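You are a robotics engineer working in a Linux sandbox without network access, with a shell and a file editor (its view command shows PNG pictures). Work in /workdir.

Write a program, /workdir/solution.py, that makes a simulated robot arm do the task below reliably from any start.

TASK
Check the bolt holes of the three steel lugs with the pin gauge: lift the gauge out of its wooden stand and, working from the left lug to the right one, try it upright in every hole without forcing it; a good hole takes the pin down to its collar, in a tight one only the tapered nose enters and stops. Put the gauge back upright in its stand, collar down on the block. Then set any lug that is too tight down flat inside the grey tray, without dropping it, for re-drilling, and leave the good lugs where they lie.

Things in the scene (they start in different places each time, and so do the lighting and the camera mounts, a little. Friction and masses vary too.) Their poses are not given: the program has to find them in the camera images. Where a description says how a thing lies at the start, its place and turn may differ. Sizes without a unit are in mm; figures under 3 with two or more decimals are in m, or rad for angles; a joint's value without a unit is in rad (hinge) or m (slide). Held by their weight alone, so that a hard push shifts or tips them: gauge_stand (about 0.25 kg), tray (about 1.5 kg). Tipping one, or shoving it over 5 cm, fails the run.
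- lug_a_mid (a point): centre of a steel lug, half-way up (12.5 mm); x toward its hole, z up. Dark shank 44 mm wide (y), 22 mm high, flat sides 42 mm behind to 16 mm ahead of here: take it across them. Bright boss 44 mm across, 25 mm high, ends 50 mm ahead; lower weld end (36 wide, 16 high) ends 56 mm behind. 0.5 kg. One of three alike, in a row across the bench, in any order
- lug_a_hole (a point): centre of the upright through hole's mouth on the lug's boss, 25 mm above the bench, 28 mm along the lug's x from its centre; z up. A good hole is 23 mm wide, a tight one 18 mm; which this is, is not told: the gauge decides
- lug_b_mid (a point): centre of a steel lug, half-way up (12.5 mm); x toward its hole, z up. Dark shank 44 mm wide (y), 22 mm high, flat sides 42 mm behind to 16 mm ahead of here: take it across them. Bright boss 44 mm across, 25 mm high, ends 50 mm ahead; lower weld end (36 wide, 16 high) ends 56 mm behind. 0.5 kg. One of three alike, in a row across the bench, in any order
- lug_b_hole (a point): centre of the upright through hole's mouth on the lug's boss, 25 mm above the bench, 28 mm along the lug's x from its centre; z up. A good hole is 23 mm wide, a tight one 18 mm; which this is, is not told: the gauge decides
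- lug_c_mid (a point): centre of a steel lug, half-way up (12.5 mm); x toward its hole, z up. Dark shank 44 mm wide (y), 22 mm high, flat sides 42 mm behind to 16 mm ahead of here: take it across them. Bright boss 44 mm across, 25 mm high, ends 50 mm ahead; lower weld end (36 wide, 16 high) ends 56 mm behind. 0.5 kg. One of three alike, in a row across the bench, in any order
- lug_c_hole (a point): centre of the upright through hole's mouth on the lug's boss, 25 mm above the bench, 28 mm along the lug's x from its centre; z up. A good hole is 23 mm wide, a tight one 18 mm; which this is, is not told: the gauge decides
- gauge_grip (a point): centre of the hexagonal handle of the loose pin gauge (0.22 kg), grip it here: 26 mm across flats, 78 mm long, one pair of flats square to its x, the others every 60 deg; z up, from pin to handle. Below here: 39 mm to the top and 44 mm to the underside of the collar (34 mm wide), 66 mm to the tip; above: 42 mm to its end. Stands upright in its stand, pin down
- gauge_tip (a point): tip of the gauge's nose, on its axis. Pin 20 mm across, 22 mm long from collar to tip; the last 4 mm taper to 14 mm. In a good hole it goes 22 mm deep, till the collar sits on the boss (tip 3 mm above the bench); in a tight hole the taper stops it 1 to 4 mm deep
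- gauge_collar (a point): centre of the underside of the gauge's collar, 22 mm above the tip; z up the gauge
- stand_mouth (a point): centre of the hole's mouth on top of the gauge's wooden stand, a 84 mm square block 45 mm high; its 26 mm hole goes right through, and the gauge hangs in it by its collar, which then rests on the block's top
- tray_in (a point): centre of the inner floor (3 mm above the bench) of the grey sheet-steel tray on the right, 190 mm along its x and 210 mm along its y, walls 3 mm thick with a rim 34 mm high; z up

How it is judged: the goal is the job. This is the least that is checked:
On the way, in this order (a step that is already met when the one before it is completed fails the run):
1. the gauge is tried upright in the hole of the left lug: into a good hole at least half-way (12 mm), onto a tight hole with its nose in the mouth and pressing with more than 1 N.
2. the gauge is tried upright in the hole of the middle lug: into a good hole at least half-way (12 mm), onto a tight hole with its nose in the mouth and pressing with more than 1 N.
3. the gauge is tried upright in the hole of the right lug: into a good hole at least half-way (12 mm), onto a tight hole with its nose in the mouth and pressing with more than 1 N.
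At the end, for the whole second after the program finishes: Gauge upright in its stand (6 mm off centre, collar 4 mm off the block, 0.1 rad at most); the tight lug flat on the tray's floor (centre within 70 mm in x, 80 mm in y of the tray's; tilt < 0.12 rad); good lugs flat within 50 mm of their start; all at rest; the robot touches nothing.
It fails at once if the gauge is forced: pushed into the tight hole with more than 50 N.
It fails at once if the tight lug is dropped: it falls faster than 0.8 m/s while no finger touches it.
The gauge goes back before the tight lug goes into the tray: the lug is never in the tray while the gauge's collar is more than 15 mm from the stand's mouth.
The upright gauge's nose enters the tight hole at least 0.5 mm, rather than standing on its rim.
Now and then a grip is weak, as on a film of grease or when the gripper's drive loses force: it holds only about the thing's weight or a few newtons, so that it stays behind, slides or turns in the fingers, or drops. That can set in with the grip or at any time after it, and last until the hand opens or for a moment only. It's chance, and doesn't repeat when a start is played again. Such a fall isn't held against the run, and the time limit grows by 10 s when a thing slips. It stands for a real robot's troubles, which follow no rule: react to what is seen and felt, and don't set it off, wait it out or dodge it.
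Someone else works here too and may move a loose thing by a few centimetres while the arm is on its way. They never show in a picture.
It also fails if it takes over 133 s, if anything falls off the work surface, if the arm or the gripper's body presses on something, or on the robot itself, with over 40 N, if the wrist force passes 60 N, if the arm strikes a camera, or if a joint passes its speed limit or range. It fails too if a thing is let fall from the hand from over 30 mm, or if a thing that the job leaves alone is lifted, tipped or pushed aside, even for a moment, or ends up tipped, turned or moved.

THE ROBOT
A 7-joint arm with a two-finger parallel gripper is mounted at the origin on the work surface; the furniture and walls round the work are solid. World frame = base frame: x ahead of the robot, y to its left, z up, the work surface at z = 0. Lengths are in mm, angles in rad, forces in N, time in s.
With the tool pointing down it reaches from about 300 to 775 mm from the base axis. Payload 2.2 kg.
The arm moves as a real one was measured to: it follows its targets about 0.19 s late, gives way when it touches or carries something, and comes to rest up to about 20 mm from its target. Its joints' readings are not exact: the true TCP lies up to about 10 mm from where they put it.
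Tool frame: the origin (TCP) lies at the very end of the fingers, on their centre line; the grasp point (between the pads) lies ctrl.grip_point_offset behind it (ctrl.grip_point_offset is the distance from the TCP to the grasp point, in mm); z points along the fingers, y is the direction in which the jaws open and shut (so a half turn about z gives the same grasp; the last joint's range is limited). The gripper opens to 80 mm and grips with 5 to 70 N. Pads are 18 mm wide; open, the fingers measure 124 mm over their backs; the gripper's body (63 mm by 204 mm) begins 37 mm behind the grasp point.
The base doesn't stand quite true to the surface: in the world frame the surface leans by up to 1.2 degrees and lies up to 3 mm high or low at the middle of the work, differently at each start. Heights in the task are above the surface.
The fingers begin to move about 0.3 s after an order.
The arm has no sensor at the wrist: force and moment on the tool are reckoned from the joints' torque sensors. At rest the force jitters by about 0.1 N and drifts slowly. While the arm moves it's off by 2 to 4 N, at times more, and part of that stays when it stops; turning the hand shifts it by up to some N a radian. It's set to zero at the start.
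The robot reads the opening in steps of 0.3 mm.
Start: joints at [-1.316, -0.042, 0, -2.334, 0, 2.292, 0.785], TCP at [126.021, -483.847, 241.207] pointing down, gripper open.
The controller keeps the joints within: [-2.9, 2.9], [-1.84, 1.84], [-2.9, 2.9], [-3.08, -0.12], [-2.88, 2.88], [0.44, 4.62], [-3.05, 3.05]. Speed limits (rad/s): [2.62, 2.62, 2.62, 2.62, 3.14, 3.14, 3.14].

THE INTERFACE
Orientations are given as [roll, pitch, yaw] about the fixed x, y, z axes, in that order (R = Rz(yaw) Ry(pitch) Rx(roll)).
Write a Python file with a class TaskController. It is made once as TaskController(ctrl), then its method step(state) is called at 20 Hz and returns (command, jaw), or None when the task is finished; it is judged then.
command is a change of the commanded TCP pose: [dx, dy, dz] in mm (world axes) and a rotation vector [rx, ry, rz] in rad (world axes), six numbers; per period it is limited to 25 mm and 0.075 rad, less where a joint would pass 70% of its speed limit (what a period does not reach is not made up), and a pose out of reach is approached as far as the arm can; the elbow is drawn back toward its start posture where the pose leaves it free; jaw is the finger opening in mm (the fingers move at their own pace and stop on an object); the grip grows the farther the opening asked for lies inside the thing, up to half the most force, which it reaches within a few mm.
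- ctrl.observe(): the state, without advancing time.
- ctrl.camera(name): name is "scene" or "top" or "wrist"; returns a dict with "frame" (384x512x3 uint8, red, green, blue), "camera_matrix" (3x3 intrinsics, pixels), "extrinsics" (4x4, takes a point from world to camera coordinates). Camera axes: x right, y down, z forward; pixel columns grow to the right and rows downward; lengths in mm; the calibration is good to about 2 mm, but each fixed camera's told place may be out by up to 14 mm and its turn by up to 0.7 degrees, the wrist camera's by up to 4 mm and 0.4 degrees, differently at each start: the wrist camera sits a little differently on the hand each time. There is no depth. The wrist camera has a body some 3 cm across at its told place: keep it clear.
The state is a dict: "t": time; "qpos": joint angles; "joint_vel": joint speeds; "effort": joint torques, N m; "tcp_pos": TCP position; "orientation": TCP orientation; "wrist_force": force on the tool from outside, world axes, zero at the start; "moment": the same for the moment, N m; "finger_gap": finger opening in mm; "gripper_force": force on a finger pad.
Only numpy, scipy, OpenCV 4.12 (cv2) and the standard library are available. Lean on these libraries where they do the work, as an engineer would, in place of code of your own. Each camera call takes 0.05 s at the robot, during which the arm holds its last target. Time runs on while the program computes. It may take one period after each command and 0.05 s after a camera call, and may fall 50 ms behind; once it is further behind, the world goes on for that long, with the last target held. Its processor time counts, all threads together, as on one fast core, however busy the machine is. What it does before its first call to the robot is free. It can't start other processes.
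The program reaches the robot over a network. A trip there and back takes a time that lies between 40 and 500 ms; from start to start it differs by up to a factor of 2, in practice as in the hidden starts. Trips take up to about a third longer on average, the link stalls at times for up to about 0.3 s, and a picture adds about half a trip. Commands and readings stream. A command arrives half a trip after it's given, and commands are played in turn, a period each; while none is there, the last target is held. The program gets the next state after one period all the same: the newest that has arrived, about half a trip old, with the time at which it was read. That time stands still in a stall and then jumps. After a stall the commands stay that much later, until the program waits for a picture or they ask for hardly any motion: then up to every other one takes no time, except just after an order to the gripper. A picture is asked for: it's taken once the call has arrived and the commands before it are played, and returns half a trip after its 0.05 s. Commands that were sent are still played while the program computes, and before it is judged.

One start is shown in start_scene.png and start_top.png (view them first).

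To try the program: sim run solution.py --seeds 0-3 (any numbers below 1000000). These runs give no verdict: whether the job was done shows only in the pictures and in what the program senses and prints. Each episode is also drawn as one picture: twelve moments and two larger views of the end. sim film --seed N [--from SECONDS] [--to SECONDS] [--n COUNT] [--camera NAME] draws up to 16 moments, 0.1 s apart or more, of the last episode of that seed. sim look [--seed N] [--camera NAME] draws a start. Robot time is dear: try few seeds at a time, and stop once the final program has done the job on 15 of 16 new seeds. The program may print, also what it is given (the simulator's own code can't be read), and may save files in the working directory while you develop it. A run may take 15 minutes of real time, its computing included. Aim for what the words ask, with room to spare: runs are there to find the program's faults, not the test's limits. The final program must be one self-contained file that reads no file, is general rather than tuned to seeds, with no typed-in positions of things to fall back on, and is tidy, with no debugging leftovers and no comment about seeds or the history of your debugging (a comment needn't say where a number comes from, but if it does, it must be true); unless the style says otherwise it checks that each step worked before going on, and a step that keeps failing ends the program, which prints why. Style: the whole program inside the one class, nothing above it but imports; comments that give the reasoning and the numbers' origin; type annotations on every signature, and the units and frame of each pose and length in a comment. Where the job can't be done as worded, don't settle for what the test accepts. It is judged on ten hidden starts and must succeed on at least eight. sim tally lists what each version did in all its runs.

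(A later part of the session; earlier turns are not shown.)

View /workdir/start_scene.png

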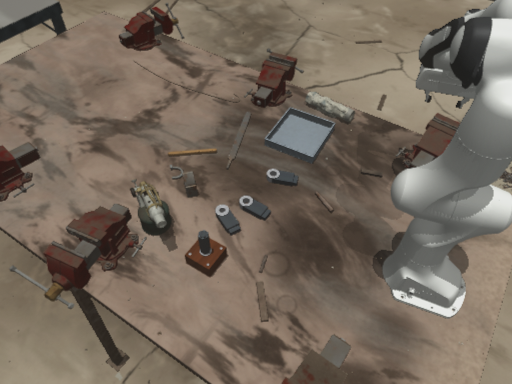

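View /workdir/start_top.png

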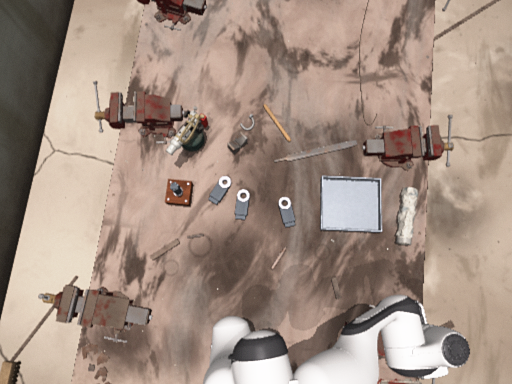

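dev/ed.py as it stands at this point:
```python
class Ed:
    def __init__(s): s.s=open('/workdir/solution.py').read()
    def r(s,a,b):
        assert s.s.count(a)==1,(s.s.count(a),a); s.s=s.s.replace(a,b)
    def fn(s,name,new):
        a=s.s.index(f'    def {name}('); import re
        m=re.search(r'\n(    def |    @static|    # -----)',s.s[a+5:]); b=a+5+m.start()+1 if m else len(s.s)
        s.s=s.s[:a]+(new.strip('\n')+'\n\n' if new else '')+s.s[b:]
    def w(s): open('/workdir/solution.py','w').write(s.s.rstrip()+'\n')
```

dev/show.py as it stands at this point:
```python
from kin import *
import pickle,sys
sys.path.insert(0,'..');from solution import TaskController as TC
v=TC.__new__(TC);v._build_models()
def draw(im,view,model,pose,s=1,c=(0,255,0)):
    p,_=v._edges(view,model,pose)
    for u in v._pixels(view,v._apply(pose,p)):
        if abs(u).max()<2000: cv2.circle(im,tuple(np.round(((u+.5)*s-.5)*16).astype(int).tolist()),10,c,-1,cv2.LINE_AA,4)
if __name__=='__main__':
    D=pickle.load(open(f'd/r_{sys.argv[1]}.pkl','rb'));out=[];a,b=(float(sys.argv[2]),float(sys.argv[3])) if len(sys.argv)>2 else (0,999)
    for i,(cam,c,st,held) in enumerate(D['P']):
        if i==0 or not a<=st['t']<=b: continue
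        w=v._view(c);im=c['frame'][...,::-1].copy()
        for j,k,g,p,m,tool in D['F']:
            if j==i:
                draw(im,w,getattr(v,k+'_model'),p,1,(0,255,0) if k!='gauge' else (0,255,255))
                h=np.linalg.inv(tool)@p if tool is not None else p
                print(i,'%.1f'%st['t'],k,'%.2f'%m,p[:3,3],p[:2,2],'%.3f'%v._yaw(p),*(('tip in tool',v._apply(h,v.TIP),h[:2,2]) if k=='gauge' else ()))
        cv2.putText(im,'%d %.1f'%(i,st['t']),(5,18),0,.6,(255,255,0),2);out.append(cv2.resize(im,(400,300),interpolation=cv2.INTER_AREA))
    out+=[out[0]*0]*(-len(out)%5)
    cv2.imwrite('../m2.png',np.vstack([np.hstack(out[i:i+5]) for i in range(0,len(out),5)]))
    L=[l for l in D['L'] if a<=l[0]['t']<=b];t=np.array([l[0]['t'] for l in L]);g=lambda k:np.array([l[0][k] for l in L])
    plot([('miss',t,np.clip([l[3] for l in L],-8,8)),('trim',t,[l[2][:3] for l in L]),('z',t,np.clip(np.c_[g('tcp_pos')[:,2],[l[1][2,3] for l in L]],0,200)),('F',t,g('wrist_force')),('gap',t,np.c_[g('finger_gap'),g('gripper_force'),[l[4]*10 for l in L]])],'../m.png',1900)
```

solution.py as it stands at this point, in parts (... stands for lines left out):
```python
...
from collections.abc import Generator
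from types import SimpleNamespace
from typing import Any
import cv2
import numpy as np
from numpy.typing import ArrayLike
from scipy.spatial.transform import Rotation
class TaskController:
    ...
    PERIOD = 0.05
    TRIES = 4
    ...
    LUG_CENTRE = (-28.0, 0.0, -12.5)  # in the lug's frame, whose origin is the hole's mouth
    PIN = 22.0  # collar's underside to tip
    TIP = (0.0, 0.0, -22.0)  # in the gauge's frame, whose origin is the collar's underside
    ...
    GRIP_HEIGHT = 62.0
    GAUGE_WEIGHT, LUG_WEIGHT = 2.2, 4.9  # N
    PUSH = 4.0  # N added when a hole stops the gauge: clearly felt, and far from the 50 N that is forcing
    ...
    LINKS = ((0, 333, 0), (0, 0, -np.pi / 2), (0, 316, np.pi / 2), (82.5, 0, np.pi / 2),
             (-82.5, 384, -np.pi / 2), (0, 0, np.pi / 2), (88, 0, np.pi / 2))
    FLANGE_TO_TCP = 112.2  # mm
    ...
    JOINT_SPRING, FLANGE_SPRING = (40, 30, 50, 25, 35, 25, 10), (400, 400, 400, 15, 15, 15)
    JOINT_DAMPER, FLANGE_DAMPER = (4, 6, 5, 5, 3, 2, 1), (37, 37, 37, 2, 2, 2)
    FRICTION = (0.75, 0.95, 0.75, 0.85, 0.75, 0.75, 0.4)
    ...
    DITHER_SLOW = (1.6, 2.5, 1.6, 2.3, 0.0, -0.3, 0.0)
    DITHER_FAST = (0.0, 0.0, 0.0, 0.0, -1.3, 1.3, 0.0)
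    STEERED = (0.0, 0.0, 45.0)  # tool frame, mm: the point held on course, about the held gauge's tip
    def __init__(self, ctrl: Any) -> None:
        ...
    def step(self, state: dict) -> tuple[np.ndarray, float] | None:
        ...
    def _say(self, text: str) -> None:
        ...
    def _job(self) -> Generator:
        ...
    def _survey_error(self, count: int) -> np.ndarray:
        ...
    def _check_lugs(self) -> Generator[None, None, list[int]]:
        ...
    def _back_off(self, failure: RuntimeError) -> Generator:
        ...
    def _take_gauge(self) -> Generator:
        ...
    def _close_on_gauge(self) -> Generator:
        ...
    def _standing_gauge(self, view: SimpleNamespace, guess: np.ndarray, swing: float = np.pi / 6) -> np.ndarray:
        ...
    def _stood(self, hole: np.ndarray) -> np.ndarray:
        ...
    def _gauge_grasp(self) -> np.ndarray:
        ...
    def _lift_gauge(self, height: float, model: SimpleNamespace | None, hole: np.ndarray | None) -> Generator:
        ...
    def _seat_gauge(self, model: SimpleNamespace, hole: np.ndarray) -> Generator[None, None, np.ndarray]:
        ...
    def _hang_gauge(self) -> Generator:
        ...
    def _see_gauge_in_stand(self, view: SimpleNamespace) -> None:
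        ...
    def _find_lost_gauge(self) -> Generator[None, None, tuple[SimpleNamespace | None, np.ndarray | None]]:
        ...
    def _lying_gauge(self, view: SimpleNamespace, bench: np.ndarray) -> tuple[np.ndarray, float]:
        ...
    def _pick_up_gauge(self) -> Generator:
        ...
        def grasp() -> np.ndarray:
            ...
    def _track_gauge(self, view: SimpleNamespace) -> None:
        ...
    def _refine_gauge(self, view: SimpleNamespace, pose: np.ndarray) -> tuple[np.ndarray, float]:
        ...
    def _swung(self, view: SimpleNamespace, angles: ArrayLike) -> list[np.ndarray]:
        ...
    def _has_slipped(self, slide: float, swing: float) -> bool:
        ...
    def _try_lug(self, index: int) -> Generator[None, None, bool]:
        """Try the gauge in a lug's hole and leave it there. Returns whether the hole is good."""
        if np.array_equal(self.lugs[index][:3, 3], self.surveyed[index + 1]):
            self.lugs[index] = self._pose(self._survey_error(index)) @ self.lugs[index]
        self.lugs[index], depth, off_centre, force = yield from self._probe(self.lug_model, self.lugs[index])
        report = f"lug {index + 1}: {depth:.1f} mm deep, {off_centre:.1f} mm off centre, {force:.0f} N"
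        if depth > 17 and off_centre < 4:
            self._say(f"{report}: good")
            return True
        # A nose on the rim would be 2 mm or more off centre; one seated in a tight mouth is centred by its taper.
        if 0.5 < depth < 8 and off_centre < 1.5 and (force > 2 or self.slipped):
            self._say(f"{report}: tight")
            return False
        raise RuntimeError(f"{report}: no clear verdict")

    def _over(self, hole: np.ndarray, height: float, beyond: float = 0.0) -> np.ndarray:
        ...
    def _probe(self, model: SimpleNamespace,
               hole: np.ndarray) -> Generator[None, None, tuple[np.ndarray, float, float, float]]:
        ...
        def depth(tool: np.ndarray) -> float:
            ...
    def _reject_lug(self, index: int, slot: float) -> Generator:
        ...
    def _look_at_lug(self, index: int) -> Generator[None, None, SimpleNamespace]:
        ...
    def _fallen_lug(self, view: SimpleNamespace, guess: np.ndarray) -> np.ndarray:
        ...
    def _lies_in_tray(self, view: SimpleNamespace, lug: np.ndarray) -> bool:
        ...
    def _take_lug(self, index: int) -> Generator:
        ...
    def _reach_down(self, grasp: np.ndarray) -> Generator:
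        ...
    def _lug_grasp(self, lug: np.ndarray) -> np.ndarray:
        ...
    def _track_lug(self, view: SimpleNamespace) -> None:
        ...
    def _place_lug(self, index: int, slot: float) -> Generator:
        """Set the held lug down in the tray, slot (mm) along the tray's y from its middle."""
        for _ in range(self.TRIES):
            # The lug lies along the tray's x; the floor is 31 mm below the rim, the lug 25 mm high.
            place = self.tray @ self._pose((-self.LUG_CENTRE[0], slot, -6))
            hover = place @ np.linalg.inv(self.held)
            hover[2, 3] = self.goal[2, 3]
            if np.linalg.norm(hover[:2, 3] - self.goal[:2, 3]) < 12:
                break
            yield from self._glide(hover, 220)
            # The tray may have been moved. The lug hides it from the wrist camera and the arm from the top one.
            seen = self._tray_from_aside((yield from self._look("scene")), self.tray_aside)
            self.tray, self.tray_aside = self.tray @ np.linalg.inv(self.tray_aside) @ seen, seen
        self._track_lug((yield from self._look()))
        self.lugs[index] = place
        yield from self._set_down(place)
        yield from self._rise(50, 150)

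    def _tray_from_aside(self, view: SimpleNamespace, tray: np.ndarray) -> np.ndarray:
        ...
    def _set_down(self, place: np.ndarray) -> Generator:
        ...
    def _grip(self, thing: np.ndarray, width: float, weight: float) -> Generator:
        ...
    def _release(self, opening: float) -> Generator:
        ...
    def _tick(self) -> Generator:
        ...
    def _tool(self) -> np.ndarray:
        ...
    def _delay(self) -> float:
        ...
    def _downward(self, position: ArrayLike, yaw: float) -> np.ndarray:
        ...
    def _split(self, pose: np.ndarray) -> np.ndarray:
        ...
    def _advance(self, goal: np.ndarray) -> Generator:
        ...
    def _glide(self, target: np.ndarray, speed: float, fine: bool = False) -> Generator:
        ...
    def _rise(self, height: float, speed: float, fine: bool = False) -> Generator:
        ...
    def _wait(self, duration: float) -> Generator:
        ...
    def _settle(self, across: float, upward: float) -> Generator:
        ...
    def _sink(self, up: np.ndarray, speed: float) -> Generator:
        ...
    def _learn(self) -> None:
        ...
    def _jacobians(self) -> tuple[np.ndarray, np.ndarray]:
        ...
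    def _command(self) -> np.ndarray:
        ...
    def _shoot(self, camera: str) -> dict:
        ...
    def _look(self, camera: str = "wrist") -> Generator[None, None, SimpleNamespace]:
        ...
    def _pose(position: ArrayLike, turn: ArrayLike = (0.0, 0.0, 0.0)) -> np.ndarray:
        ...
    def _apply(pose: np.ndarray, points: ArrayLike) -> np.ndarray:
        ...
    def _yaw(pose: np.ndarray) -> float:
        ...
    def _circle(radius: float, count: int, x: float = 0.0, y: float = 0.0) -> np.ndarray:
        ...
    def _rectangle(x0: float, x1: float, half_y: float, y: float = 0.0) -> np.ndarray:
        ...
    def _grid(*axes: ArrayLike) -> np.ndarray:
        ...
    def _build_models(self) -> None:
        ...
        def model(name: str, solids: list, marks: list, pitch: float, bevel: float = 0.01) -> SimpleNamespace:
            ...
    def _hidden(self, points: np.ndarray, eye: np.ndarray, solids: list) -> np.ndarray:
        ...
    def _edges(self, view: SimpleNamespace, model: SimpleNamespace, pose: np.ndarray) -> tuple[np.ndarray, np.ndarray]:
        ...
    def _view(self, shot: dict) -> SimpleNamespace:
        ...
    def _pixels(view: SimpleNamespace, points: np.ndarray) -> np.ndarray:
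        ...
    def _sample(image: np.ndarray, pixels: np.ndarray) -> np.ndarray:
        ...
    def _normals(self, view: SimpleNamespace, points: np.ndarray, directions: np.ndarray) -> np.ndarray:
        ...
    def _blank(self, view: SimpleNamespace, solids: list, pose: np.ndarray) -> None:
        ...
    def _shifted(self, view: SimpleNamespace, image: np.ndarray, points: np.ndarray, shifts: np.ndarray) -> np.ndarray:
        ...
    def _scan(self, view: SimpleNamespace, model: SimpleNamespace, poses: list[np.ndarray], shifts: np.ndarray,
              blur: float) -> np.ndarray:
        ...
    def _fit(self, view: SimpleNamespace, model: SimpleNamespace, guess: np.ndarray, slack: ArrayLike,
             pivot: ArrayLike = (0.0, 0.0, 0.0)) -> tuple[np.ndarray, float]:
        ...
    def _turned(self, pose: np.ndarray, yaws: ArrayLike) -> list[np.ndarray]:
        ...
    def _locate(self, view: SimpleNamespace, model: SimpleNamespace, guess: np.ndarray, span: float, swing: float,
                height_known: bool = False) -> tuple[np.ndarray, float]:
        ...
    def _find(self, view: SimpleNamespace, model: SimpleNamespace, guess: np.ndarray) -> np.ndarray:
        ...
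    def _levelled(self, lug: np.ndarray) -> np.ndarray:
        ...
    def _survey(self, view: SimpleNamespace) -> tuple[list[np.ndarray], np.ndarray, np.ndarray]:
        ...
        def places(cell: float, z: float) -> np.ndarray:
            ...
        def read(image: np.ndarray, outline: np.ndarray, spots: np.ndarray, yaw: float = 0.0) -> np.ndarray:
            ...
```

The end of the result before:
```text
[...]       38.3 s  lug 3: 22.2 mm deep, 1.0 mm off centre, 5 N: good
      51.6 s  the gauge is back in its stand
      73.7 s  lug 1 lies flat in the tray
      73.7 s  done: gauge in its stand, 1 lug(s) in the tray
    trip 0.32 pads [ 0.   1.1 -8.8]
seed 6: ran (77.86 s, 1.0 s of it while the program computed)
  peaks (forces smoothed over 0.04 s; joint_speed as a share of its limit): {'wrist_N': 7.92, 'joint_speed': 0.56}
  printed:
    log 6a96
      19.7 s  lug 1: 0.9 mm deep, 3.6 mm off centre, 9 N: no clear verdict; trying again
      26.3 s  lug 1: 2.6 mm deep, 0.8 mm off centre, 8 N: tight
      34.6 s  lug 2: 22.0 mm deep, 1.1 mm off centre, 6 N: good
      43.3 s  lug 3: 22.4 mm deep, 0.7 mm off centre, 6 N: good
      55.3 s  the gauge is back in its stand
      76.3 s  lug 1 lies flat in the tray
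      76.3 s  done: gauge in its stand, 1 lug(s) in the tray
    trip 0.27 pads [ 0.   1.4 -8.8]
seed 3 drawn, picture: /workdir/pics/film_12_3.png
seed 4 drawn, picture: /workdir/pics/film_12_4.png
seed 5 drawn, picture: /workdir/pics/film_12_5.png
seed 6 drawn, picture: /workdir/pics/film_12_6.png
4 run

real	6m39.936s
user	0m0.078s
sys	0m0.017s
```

```bash
cd /workdir/dev; python3 - <<'E'
s=open('show.py').read()
s=s.replace("for j,k,g,p,m,tool in D['F']:\n            if j==i:","for j,k,g,p,m,tool in {f[1]:f for f in sorted([f for f in D['F'] if f[0]==i],key=lambda f:f[4])}.values():\n            if j==i:")
open('show.py','w').write(s)
E
python3 show.py 6a96 | cut -c1-140; cp ../m2.png ../m3.png; python3 show.py 6a96 5 35 >/dev/null
```

View /workdir/m3.png

View /workdir/m.png

View /workdir/pics/film_12_6.png

```text
2 1.3 tray 0.73 [ 513.6   -291.885   33.999] [ 0. -0.] 0.046
3 6.0 gauge 0.86 [563.142 273.254  53.824] [ 0.001 -0.003] 0.025 tip in tool [ -8.332   4.845 142.061] [-0.008 -0.002]
3 6.0 stand 0.97 [562.716 273.225  54.361] [-0.003 -0.   ] -0.255
4 7.8 gauge 0.95 [562.904 273.539  53.752] [-0.004 -0.002] -3.127 tip in tool [-1.498  1.175 65.203] [ 0.016 -0.007]
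5 12.3 gauge 0.95 [562.345 274.209  97.081] [ 0.009 -0.003] -3.132 tip in tool [-0.655  1.571 73.67 ] [-0.009 -0.002]
6 14.0 gauge 0.88 [588.346 162.015  95.435] [0.008 0.006] -3.103 tip in tool [-0.608  1.557 73.246] [-0.006 -0.001]
6 14.0 lug 1.00 [566.074 164.106  34.278] [-0.006  0.008] -0.259
7 19.7 gauge 0.90 [569.036 163.803  55.274] [-0.015 -0.002] -3.095 tip in tool [-0.733  1.528 73.274] [-0.005 -0.   ]
7 19.7 lug 0.94 [565.792 164.181  34.205] [-0.015  0.004] -0.224
8 21.3 gauge 0.87 [585.166 164.381  98.981] [0.    0.003] -3.107 tip in tool [-0.614  1.547 73.325] [-0.006 -0.001]
8 21.3 lug 0.98 [566.419 164.373  34.006] [-0.011  0.002] -0.224
9 26.3 gauge 0.88 [568.259 165.138  53.348] [-0.008 -0.002] -3.102 tip in tool [-0.516  1.484 73.365] [-0.008 -0.   ]
9 26.3 lug 0.93 [567.67  165.179  33.926] [-0.011  0.003] -0.186
10 27.8 gauge 0.87 [565.724 164.551  82.944] [0.001 0.   ] -3.102 tip in tool [-0.626  1.549 73.289] [-0.006 -0.001]
11 29.5 gauge 0.86 [557.569  62.691  81.104] [0.011 0.001] -3.098 tip in tool [-0.626  1.629 73.277] [-0.006 -0.001]
11 29.5 lug 0.97 [537.709  66.85   33.356] [-0.01  -0.004] 0.383
12 34.6 gauge 0.83 [538.487  66.267  33.285] [-0.005 -0.   ] -3.105 tip in tool [-0.639  1.494 73.494] [-0.008 -0.001]
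12 34.6 lug 0.89 [537.656  66.893  33.33 ] [-0.01   0.009] 0.382
13 36.4 gauge 0.88 [537.297  67.344  82.357] [ 0.001 -0.001] -3.096 tip in tool [-0.627  1.616 73.217] [-0.006 -0.001]
14 38.3 gauge 0.92 [621.825 -78.22   77.907] [0.006 0.004] -3.114 tip in tool [-0.643  1.59  73.701] [-0.009 -0.002]
14 38.3 lug 0.99 [594.239 -77.429  33.081] [-0.004  0.006] 0.221
15 43.3 gauge 0.87 [594.344 -78.093  32.679] [-0.003 -0.   ] -3.115 tip in tool [-0.363  1.52  73.419] [-0.011 -0.001]
15 43.3 lug 0.93 [593.912 -77.601  33.07 ] [-0.007  0.003] 0.222
16 45.5 gauge 0.83 [593.252 -77.194  96.002] [ 0.    -0.004] -3.114 tip in tool [-0.585  1.596 73.583] [-0.009 -0.002]
17 48.2 gauge 0.90 [578.524 276.135  98.742] [-0.017 -0.007] -3.120 tip in tool [-0.605  1.578 73.425] [-0.007 -0.002]
17 48.2 stand 1.00 [562.605 274.266  55.139] [-0.004 -0.001] -0.254
18 52.7 gauge 0.93 [563.814 274.859  54.693] [-0.008 -0.001] -3.127 tip in tool [-0.449  1.541 73.308] [-0.008 -0.001]
18 52.7 stand 0.98 [562.345 274.065  55.172] [-0.002 -0.004] -0.254
19 55.3 gauge 0.83 [564.475 274.852  54.968] [-0.002 -0.006] -3.126 tip in tool [ -4.334   4.989 151.136] [-0.01  -0.013]
19 55.3 stand 0.95 [562.915 274.083  55.323] [-0.004 -0.002] -0.255
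20 59.2 lug 0.99 [568.926 162.722  32.419] [ 0.002 -0.015] -0.186
21 61.0 lug 1.00 [568.179 162.969  33.713] [ 0. -0.] -0.184
22 66.8 lug 0.96 [567.322 163.643  92.293] [ 0.012 -0.01 ] -0.177
23 70.1 tray 0.82 [ 512.198 -292.539   33.999] [ 0. -0.] 0.031
24 70.8 lug 1.00 [ 528.522 -296.715   91.731] [-0.046 -0.005] -0.012
25 76.3 tray 0.44 [ 499.148 -299.569   42.355] [0.013 0.014] -0.010
25 76.3 lug 0.96 [ 537.507 -303.309   33.34 ] [ 0.004 -0.002] -0.026
```

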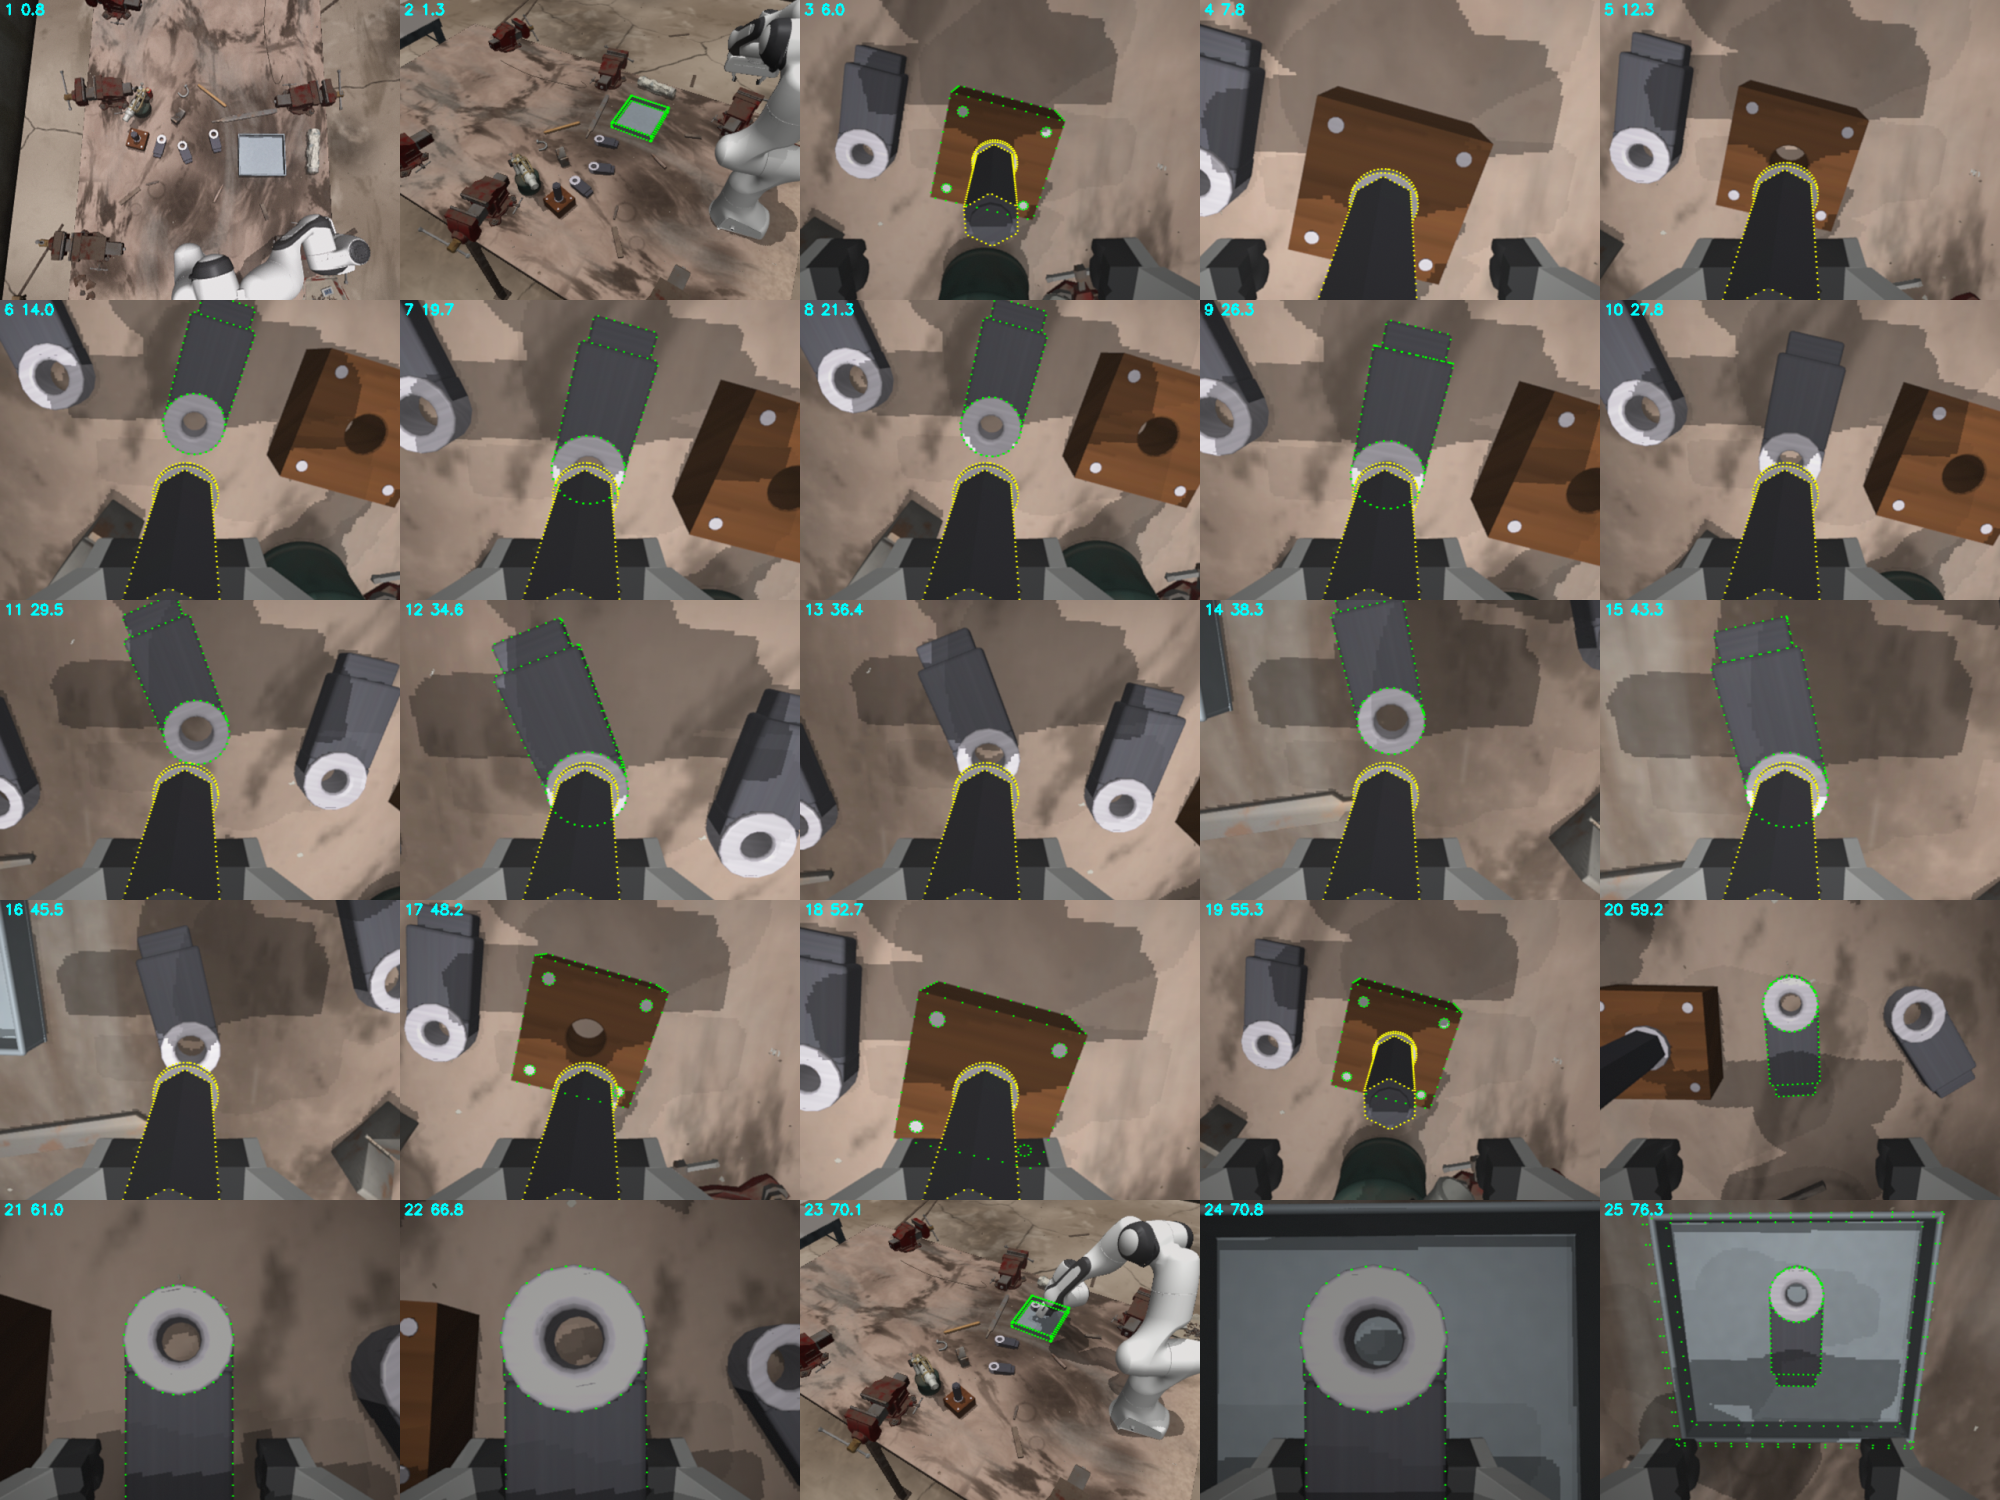

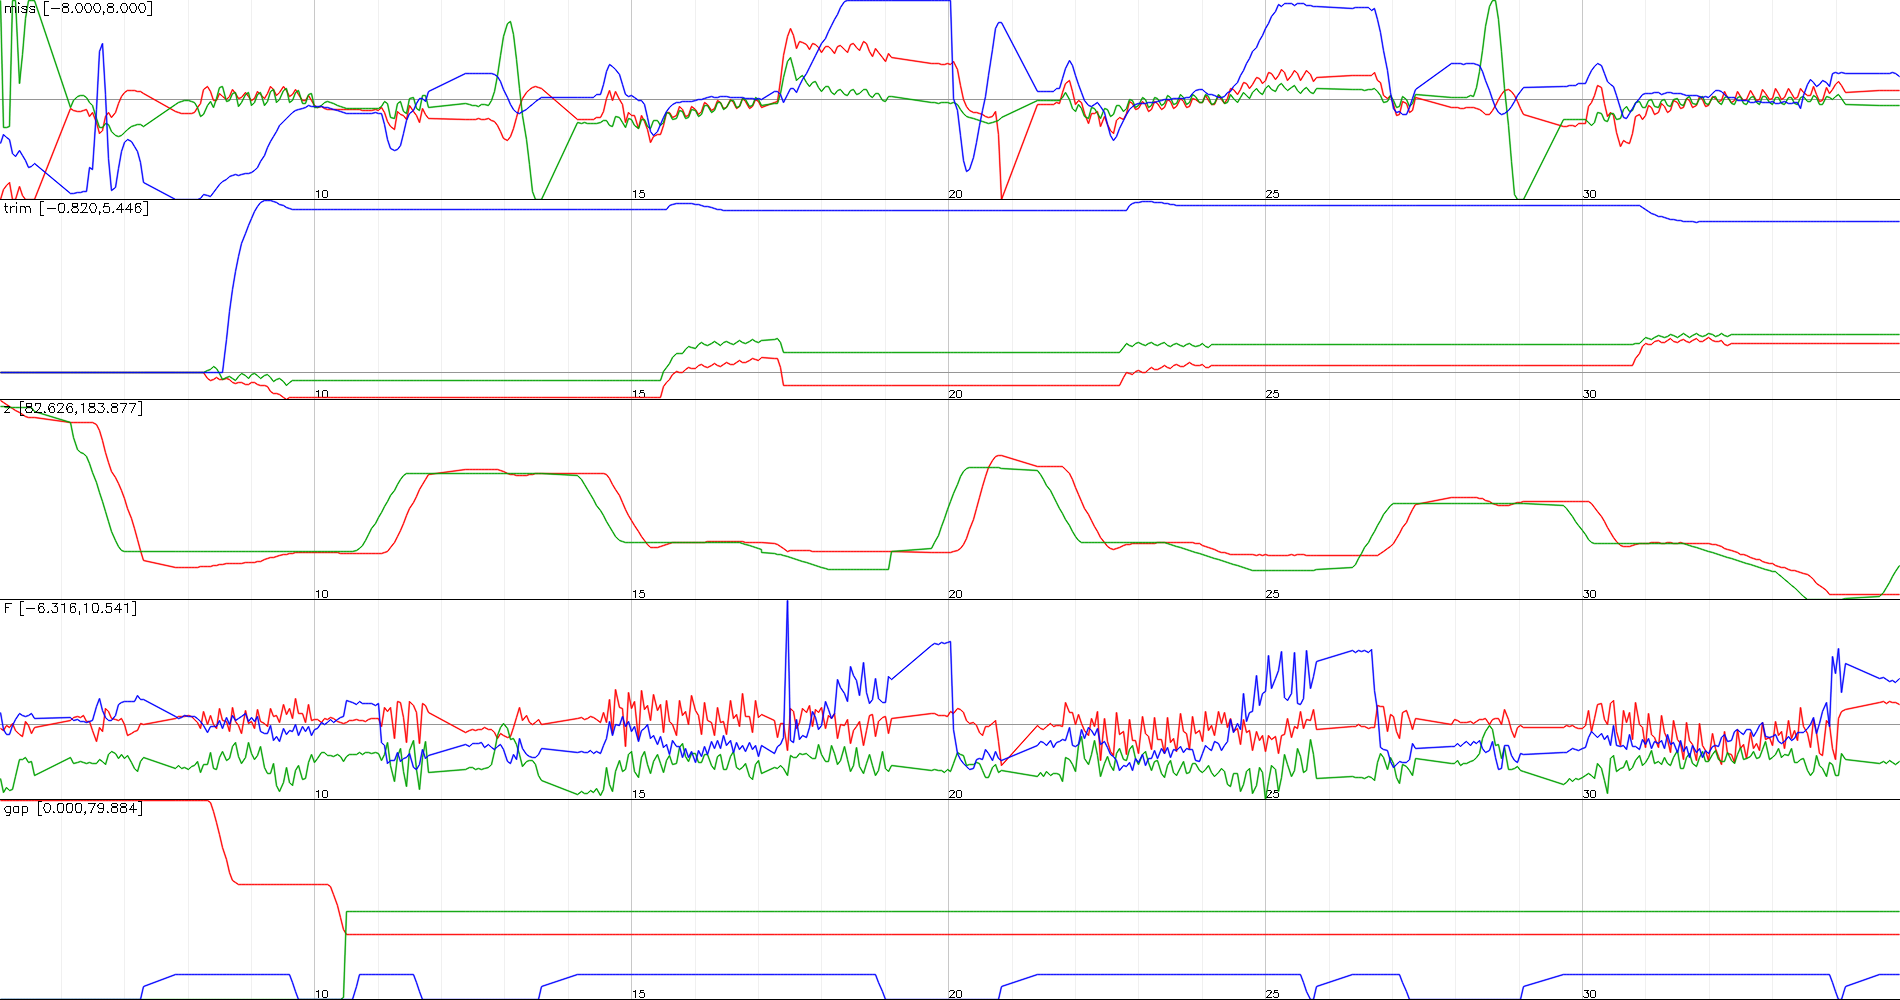

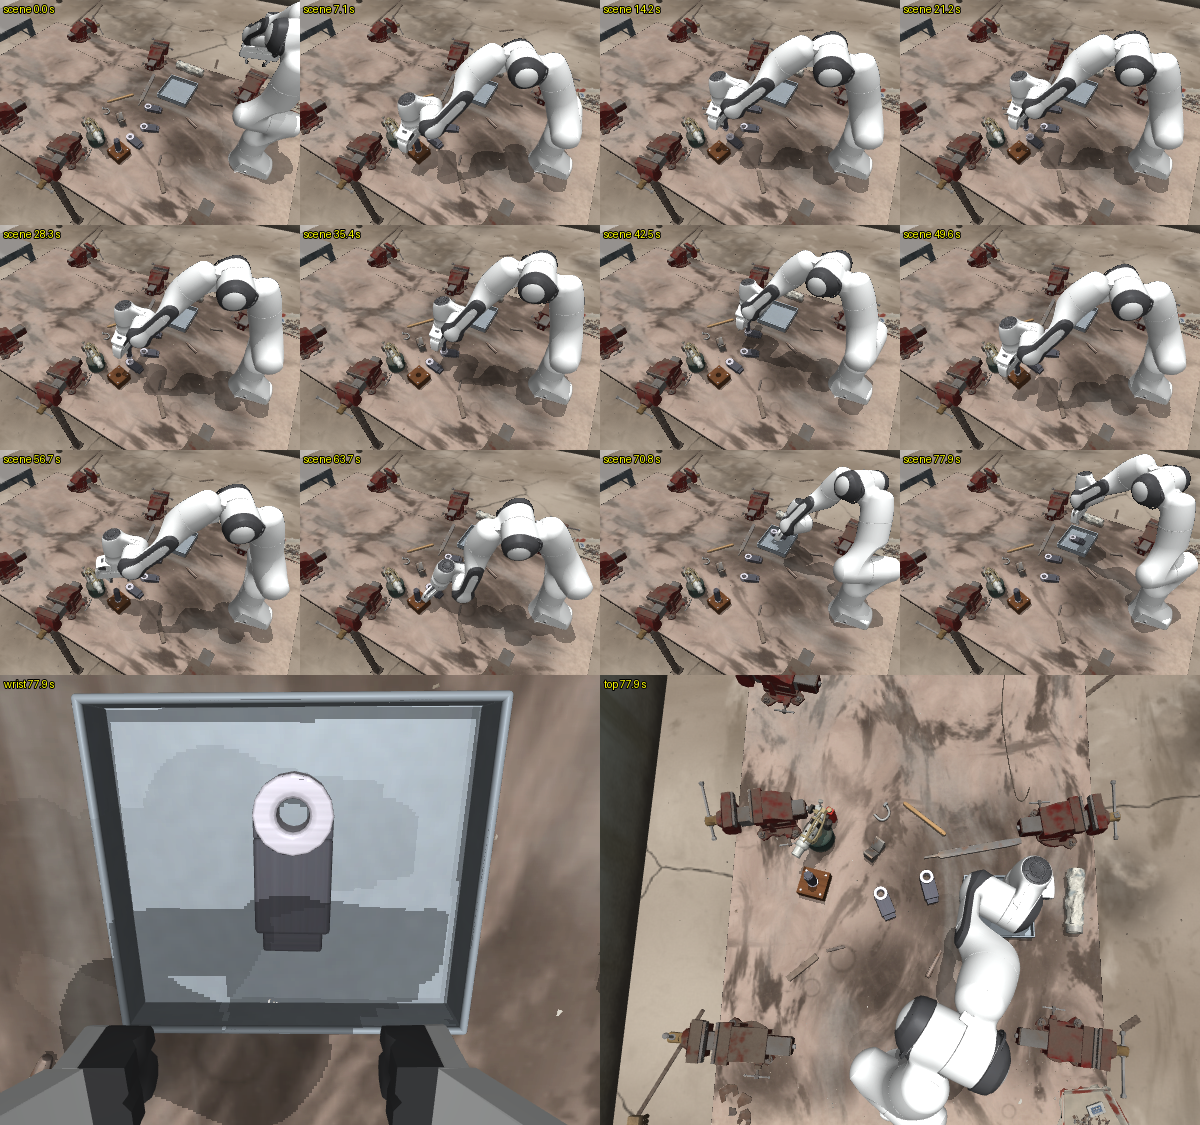

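```bash
cd /workdir/dev; python3 - <<'E'
from ed import Ed
e=Ed()
e.r("""        # A nose on the rim would be 2 mm or more off centre; one seated in a tight mouth is centred by its taper.
        if 0.5 < depth < 8 and off_centre < 1.5 and""","""        # A nose on the rim is 2 mm or more off centre and not in at all; a tight mouth centres it, 2.7 mm deep.
        if 1.2 < depth < 8 and off_centre < 1.8 and""")
e.r("            hover[2, 3] = self.goal[2, 3]\n","            hover[2, 3] = max(self.goal[2, 3], hover[2, 3] + 50)  # 19 mm over the rim\n")
e.w()
E
cat > mk.py <<'E'
import sys
base=open('rec.py').read()
def mk(name,cond,extra=10,dur=14):
    open(f'inj_{name}.py','w').write(base+f'''
_B=TaskController
class TaskController(_B):
    n=0;done=False
    def step(s,st):
        r=super().step(st)
        if r is None: return r
        v=sum(m.endswith(('good','tight')) for _,m in s.M);back=any('back in' in m for _,m in s.M);sp=s.speed
        if not s.done and s.held is not None and ({cond}):
            s.done=True;s.n={dur};print('INJECT at %.1f'%st['t'])
        if s.n>0:
            s.n-=1;st2=s.state
            return r[0],s.width+{extra}
        return r
''')
mk('A',"v==1 and abs(sp[1])>20")
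mk('B',"v>=1 and s.M[-1][1].endswith('good') and sp[2]>1")
mk('C',"back and s.width>40 and abs(sp[1])>150")
mk('D',"v==3 and sp[1]>150")
E
python3 mk.py; cd ..; (sim run dev/inj_A.py --seeds 7 >/tmp/A &  sim run dev/inj_B.py --seeds 8 >/tmp/B & sim run dev/inj_C.py --seeds 9 >/tmp/C & sim run dev/inj_D.py --seeds 10 >/tmp/D & wait); cat /tmp/A /tmp/B /tmp/C /tmp/D
```

```text
seed 7: ran (106.47 s, 1.68 s of it while the program computed)
  peaks (forces smoothed over 0.04 s; joint_speed as a share of its limit): {'wrist_N': 6.76, 'joint_speed': 0.64}
  printed:
    log 67e5
      20.9 s  lug 1: 21.9 mm deep, 0.9 mm off centre, 6 N: good
    INJECT at 22.8
      23.4 s  the grip has gone slack
      24.3 s  the hand has lost what it held; trying again
      27.0 s  the gauge lies at [525.  71.  23.]
      65.5 s  lug 2: 3.2 mm deep, 1.1 mm off centre, 8 N: tight
      73.0 s  lug 3: 22.3 mm deep, 0.9 mm off centre, 5 N: good
      85.0 s  the gauge is back in its stand
     105.0 s  lug 2 lies flat in the tray
     105.0 s  done: gauge in its stand, 1 lug(s) in the tray
    trip 0.24 pads [ 0.  -1.2 -8.8]
seed 7 drawn, picture: /workdir/pics/film_14_7.png
1 run
seed 8: ran (102.22 s, 1.27 s of it while the program computed)
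  peaks (forces smoothed over 0.04 s; joint_speed as a share of its limit): {'wrist_N': 8.11, 'joint_speed': 0.41}; upsets: ['lug_b was moved 16 mm at 44.4 s']
  printed:
    log ae65
      22.4 s  lug 1: 21.8 mm deep, 1.0 mm off centre, 6 N: good
    INJECT at 21.8
      23.1 s  the grip has gone slack
      24.4 s  the hand has lost what it held; trying again
      27.3 s  the gauge stands at [519. 180.  27.]
      41.7 s  lug 2: 22.2 mm deep, 0.9 mm off centre, 4 N: good
      51.0 s  lug 3: 3.2 mm deep, 1.0 mm off centre, 9 N: tight
      65.0 s  the gauge is back in its stand
      80.6 s  the lug has slipped in the fingers and was put back; trying again
     100.7 s  lug 3 lies flat in the tray
     100.7 s  done: gauge in its stand, 1 lug(s) in the tray
    trip 0.36 pads [ 0.  -1.5 -8.8]
seed 8 drawn, picture: /workdir/pics/film_16_8.png
1 run
seed 9: ran (91.65 s, 1.55 s of it while the program computed)
  peaks (forces smoothed over 0.04 s; joint_speed as a share of its limit): {'wrist_N': 8.61, 'joint_speed': 0.39}; upsets: ['lug_b was moved 22 mm at 13.4 s']
  printed:
    log bb3c
      19.7 s  lug 1: 22.0 mm deep, 1.1 mm off centre, 5 N: good
      28.8 s  lug 2: 3.3 mm deep, 1.0 mm off centre, 10 N: tight
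      36.7 s  lug 3: 22.9 mm deep, 1.3 mm off centre, 6 N: good
      49.2 s  the gauge is back in its stand
      59.0 s  the grip has gone slack
      59.1 s  the hand has lost what it held; trying again
      72.2 s  the lug has slipped in the fingers and was put back; trying again
    INJECT at 82.9
      83.5 s  the grip has gone slack
      84.4 s  the hand has lost what it held; trying again
      87.8 s  the fallen lug is nowhere to be seen (match 0.35); trying again
      89.9 s  giving up: the fallen lug is nowhere to be seen (match 0.39)
    trip 0.24 pads [ 0.   1.7 -8.8]
seed 9 drawn, picture: /workdir/pics/film_13_9.png
1 run
seed 10: ran (47.7 s, 1.92 s of it while the program computed)
  peaks (forces smoothed over 0.04 s; joint_speed as a share of its limit): {'wrist_N': 8.52, 'joint_speed': 0.48}
  printed:
    log ece8
      19.6 s  lug 1: 21.8 mm deep, 1.1 mm off centre, 5 N: good
      27.0 s  lug 2: 2.9 mm deep, 0.9 mm off centre, 6 N: tight
      35.3 s  lug 3: 22.1 mm deep, 1.1 mm off centre, 6 N: good
    INJECT at 37.5
      38.0 s  the grip has gone slack
      38.9 s  the hand has lost what it held; trying again
      41.8 s  the gauge is nowhere to be seen (match 0.41); trying again
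      43.7 s  the gauge is nowhere to be seen (match 0.43); trying again
      45.7 s  giving up: the gauge is nowhere to be seen (match 0.40)
    trip 0.21 pads [ 0.  -2.2 -8.8]
seed 10 drawn, picture: /workdir/pics/film_15_10.png
1 run
```

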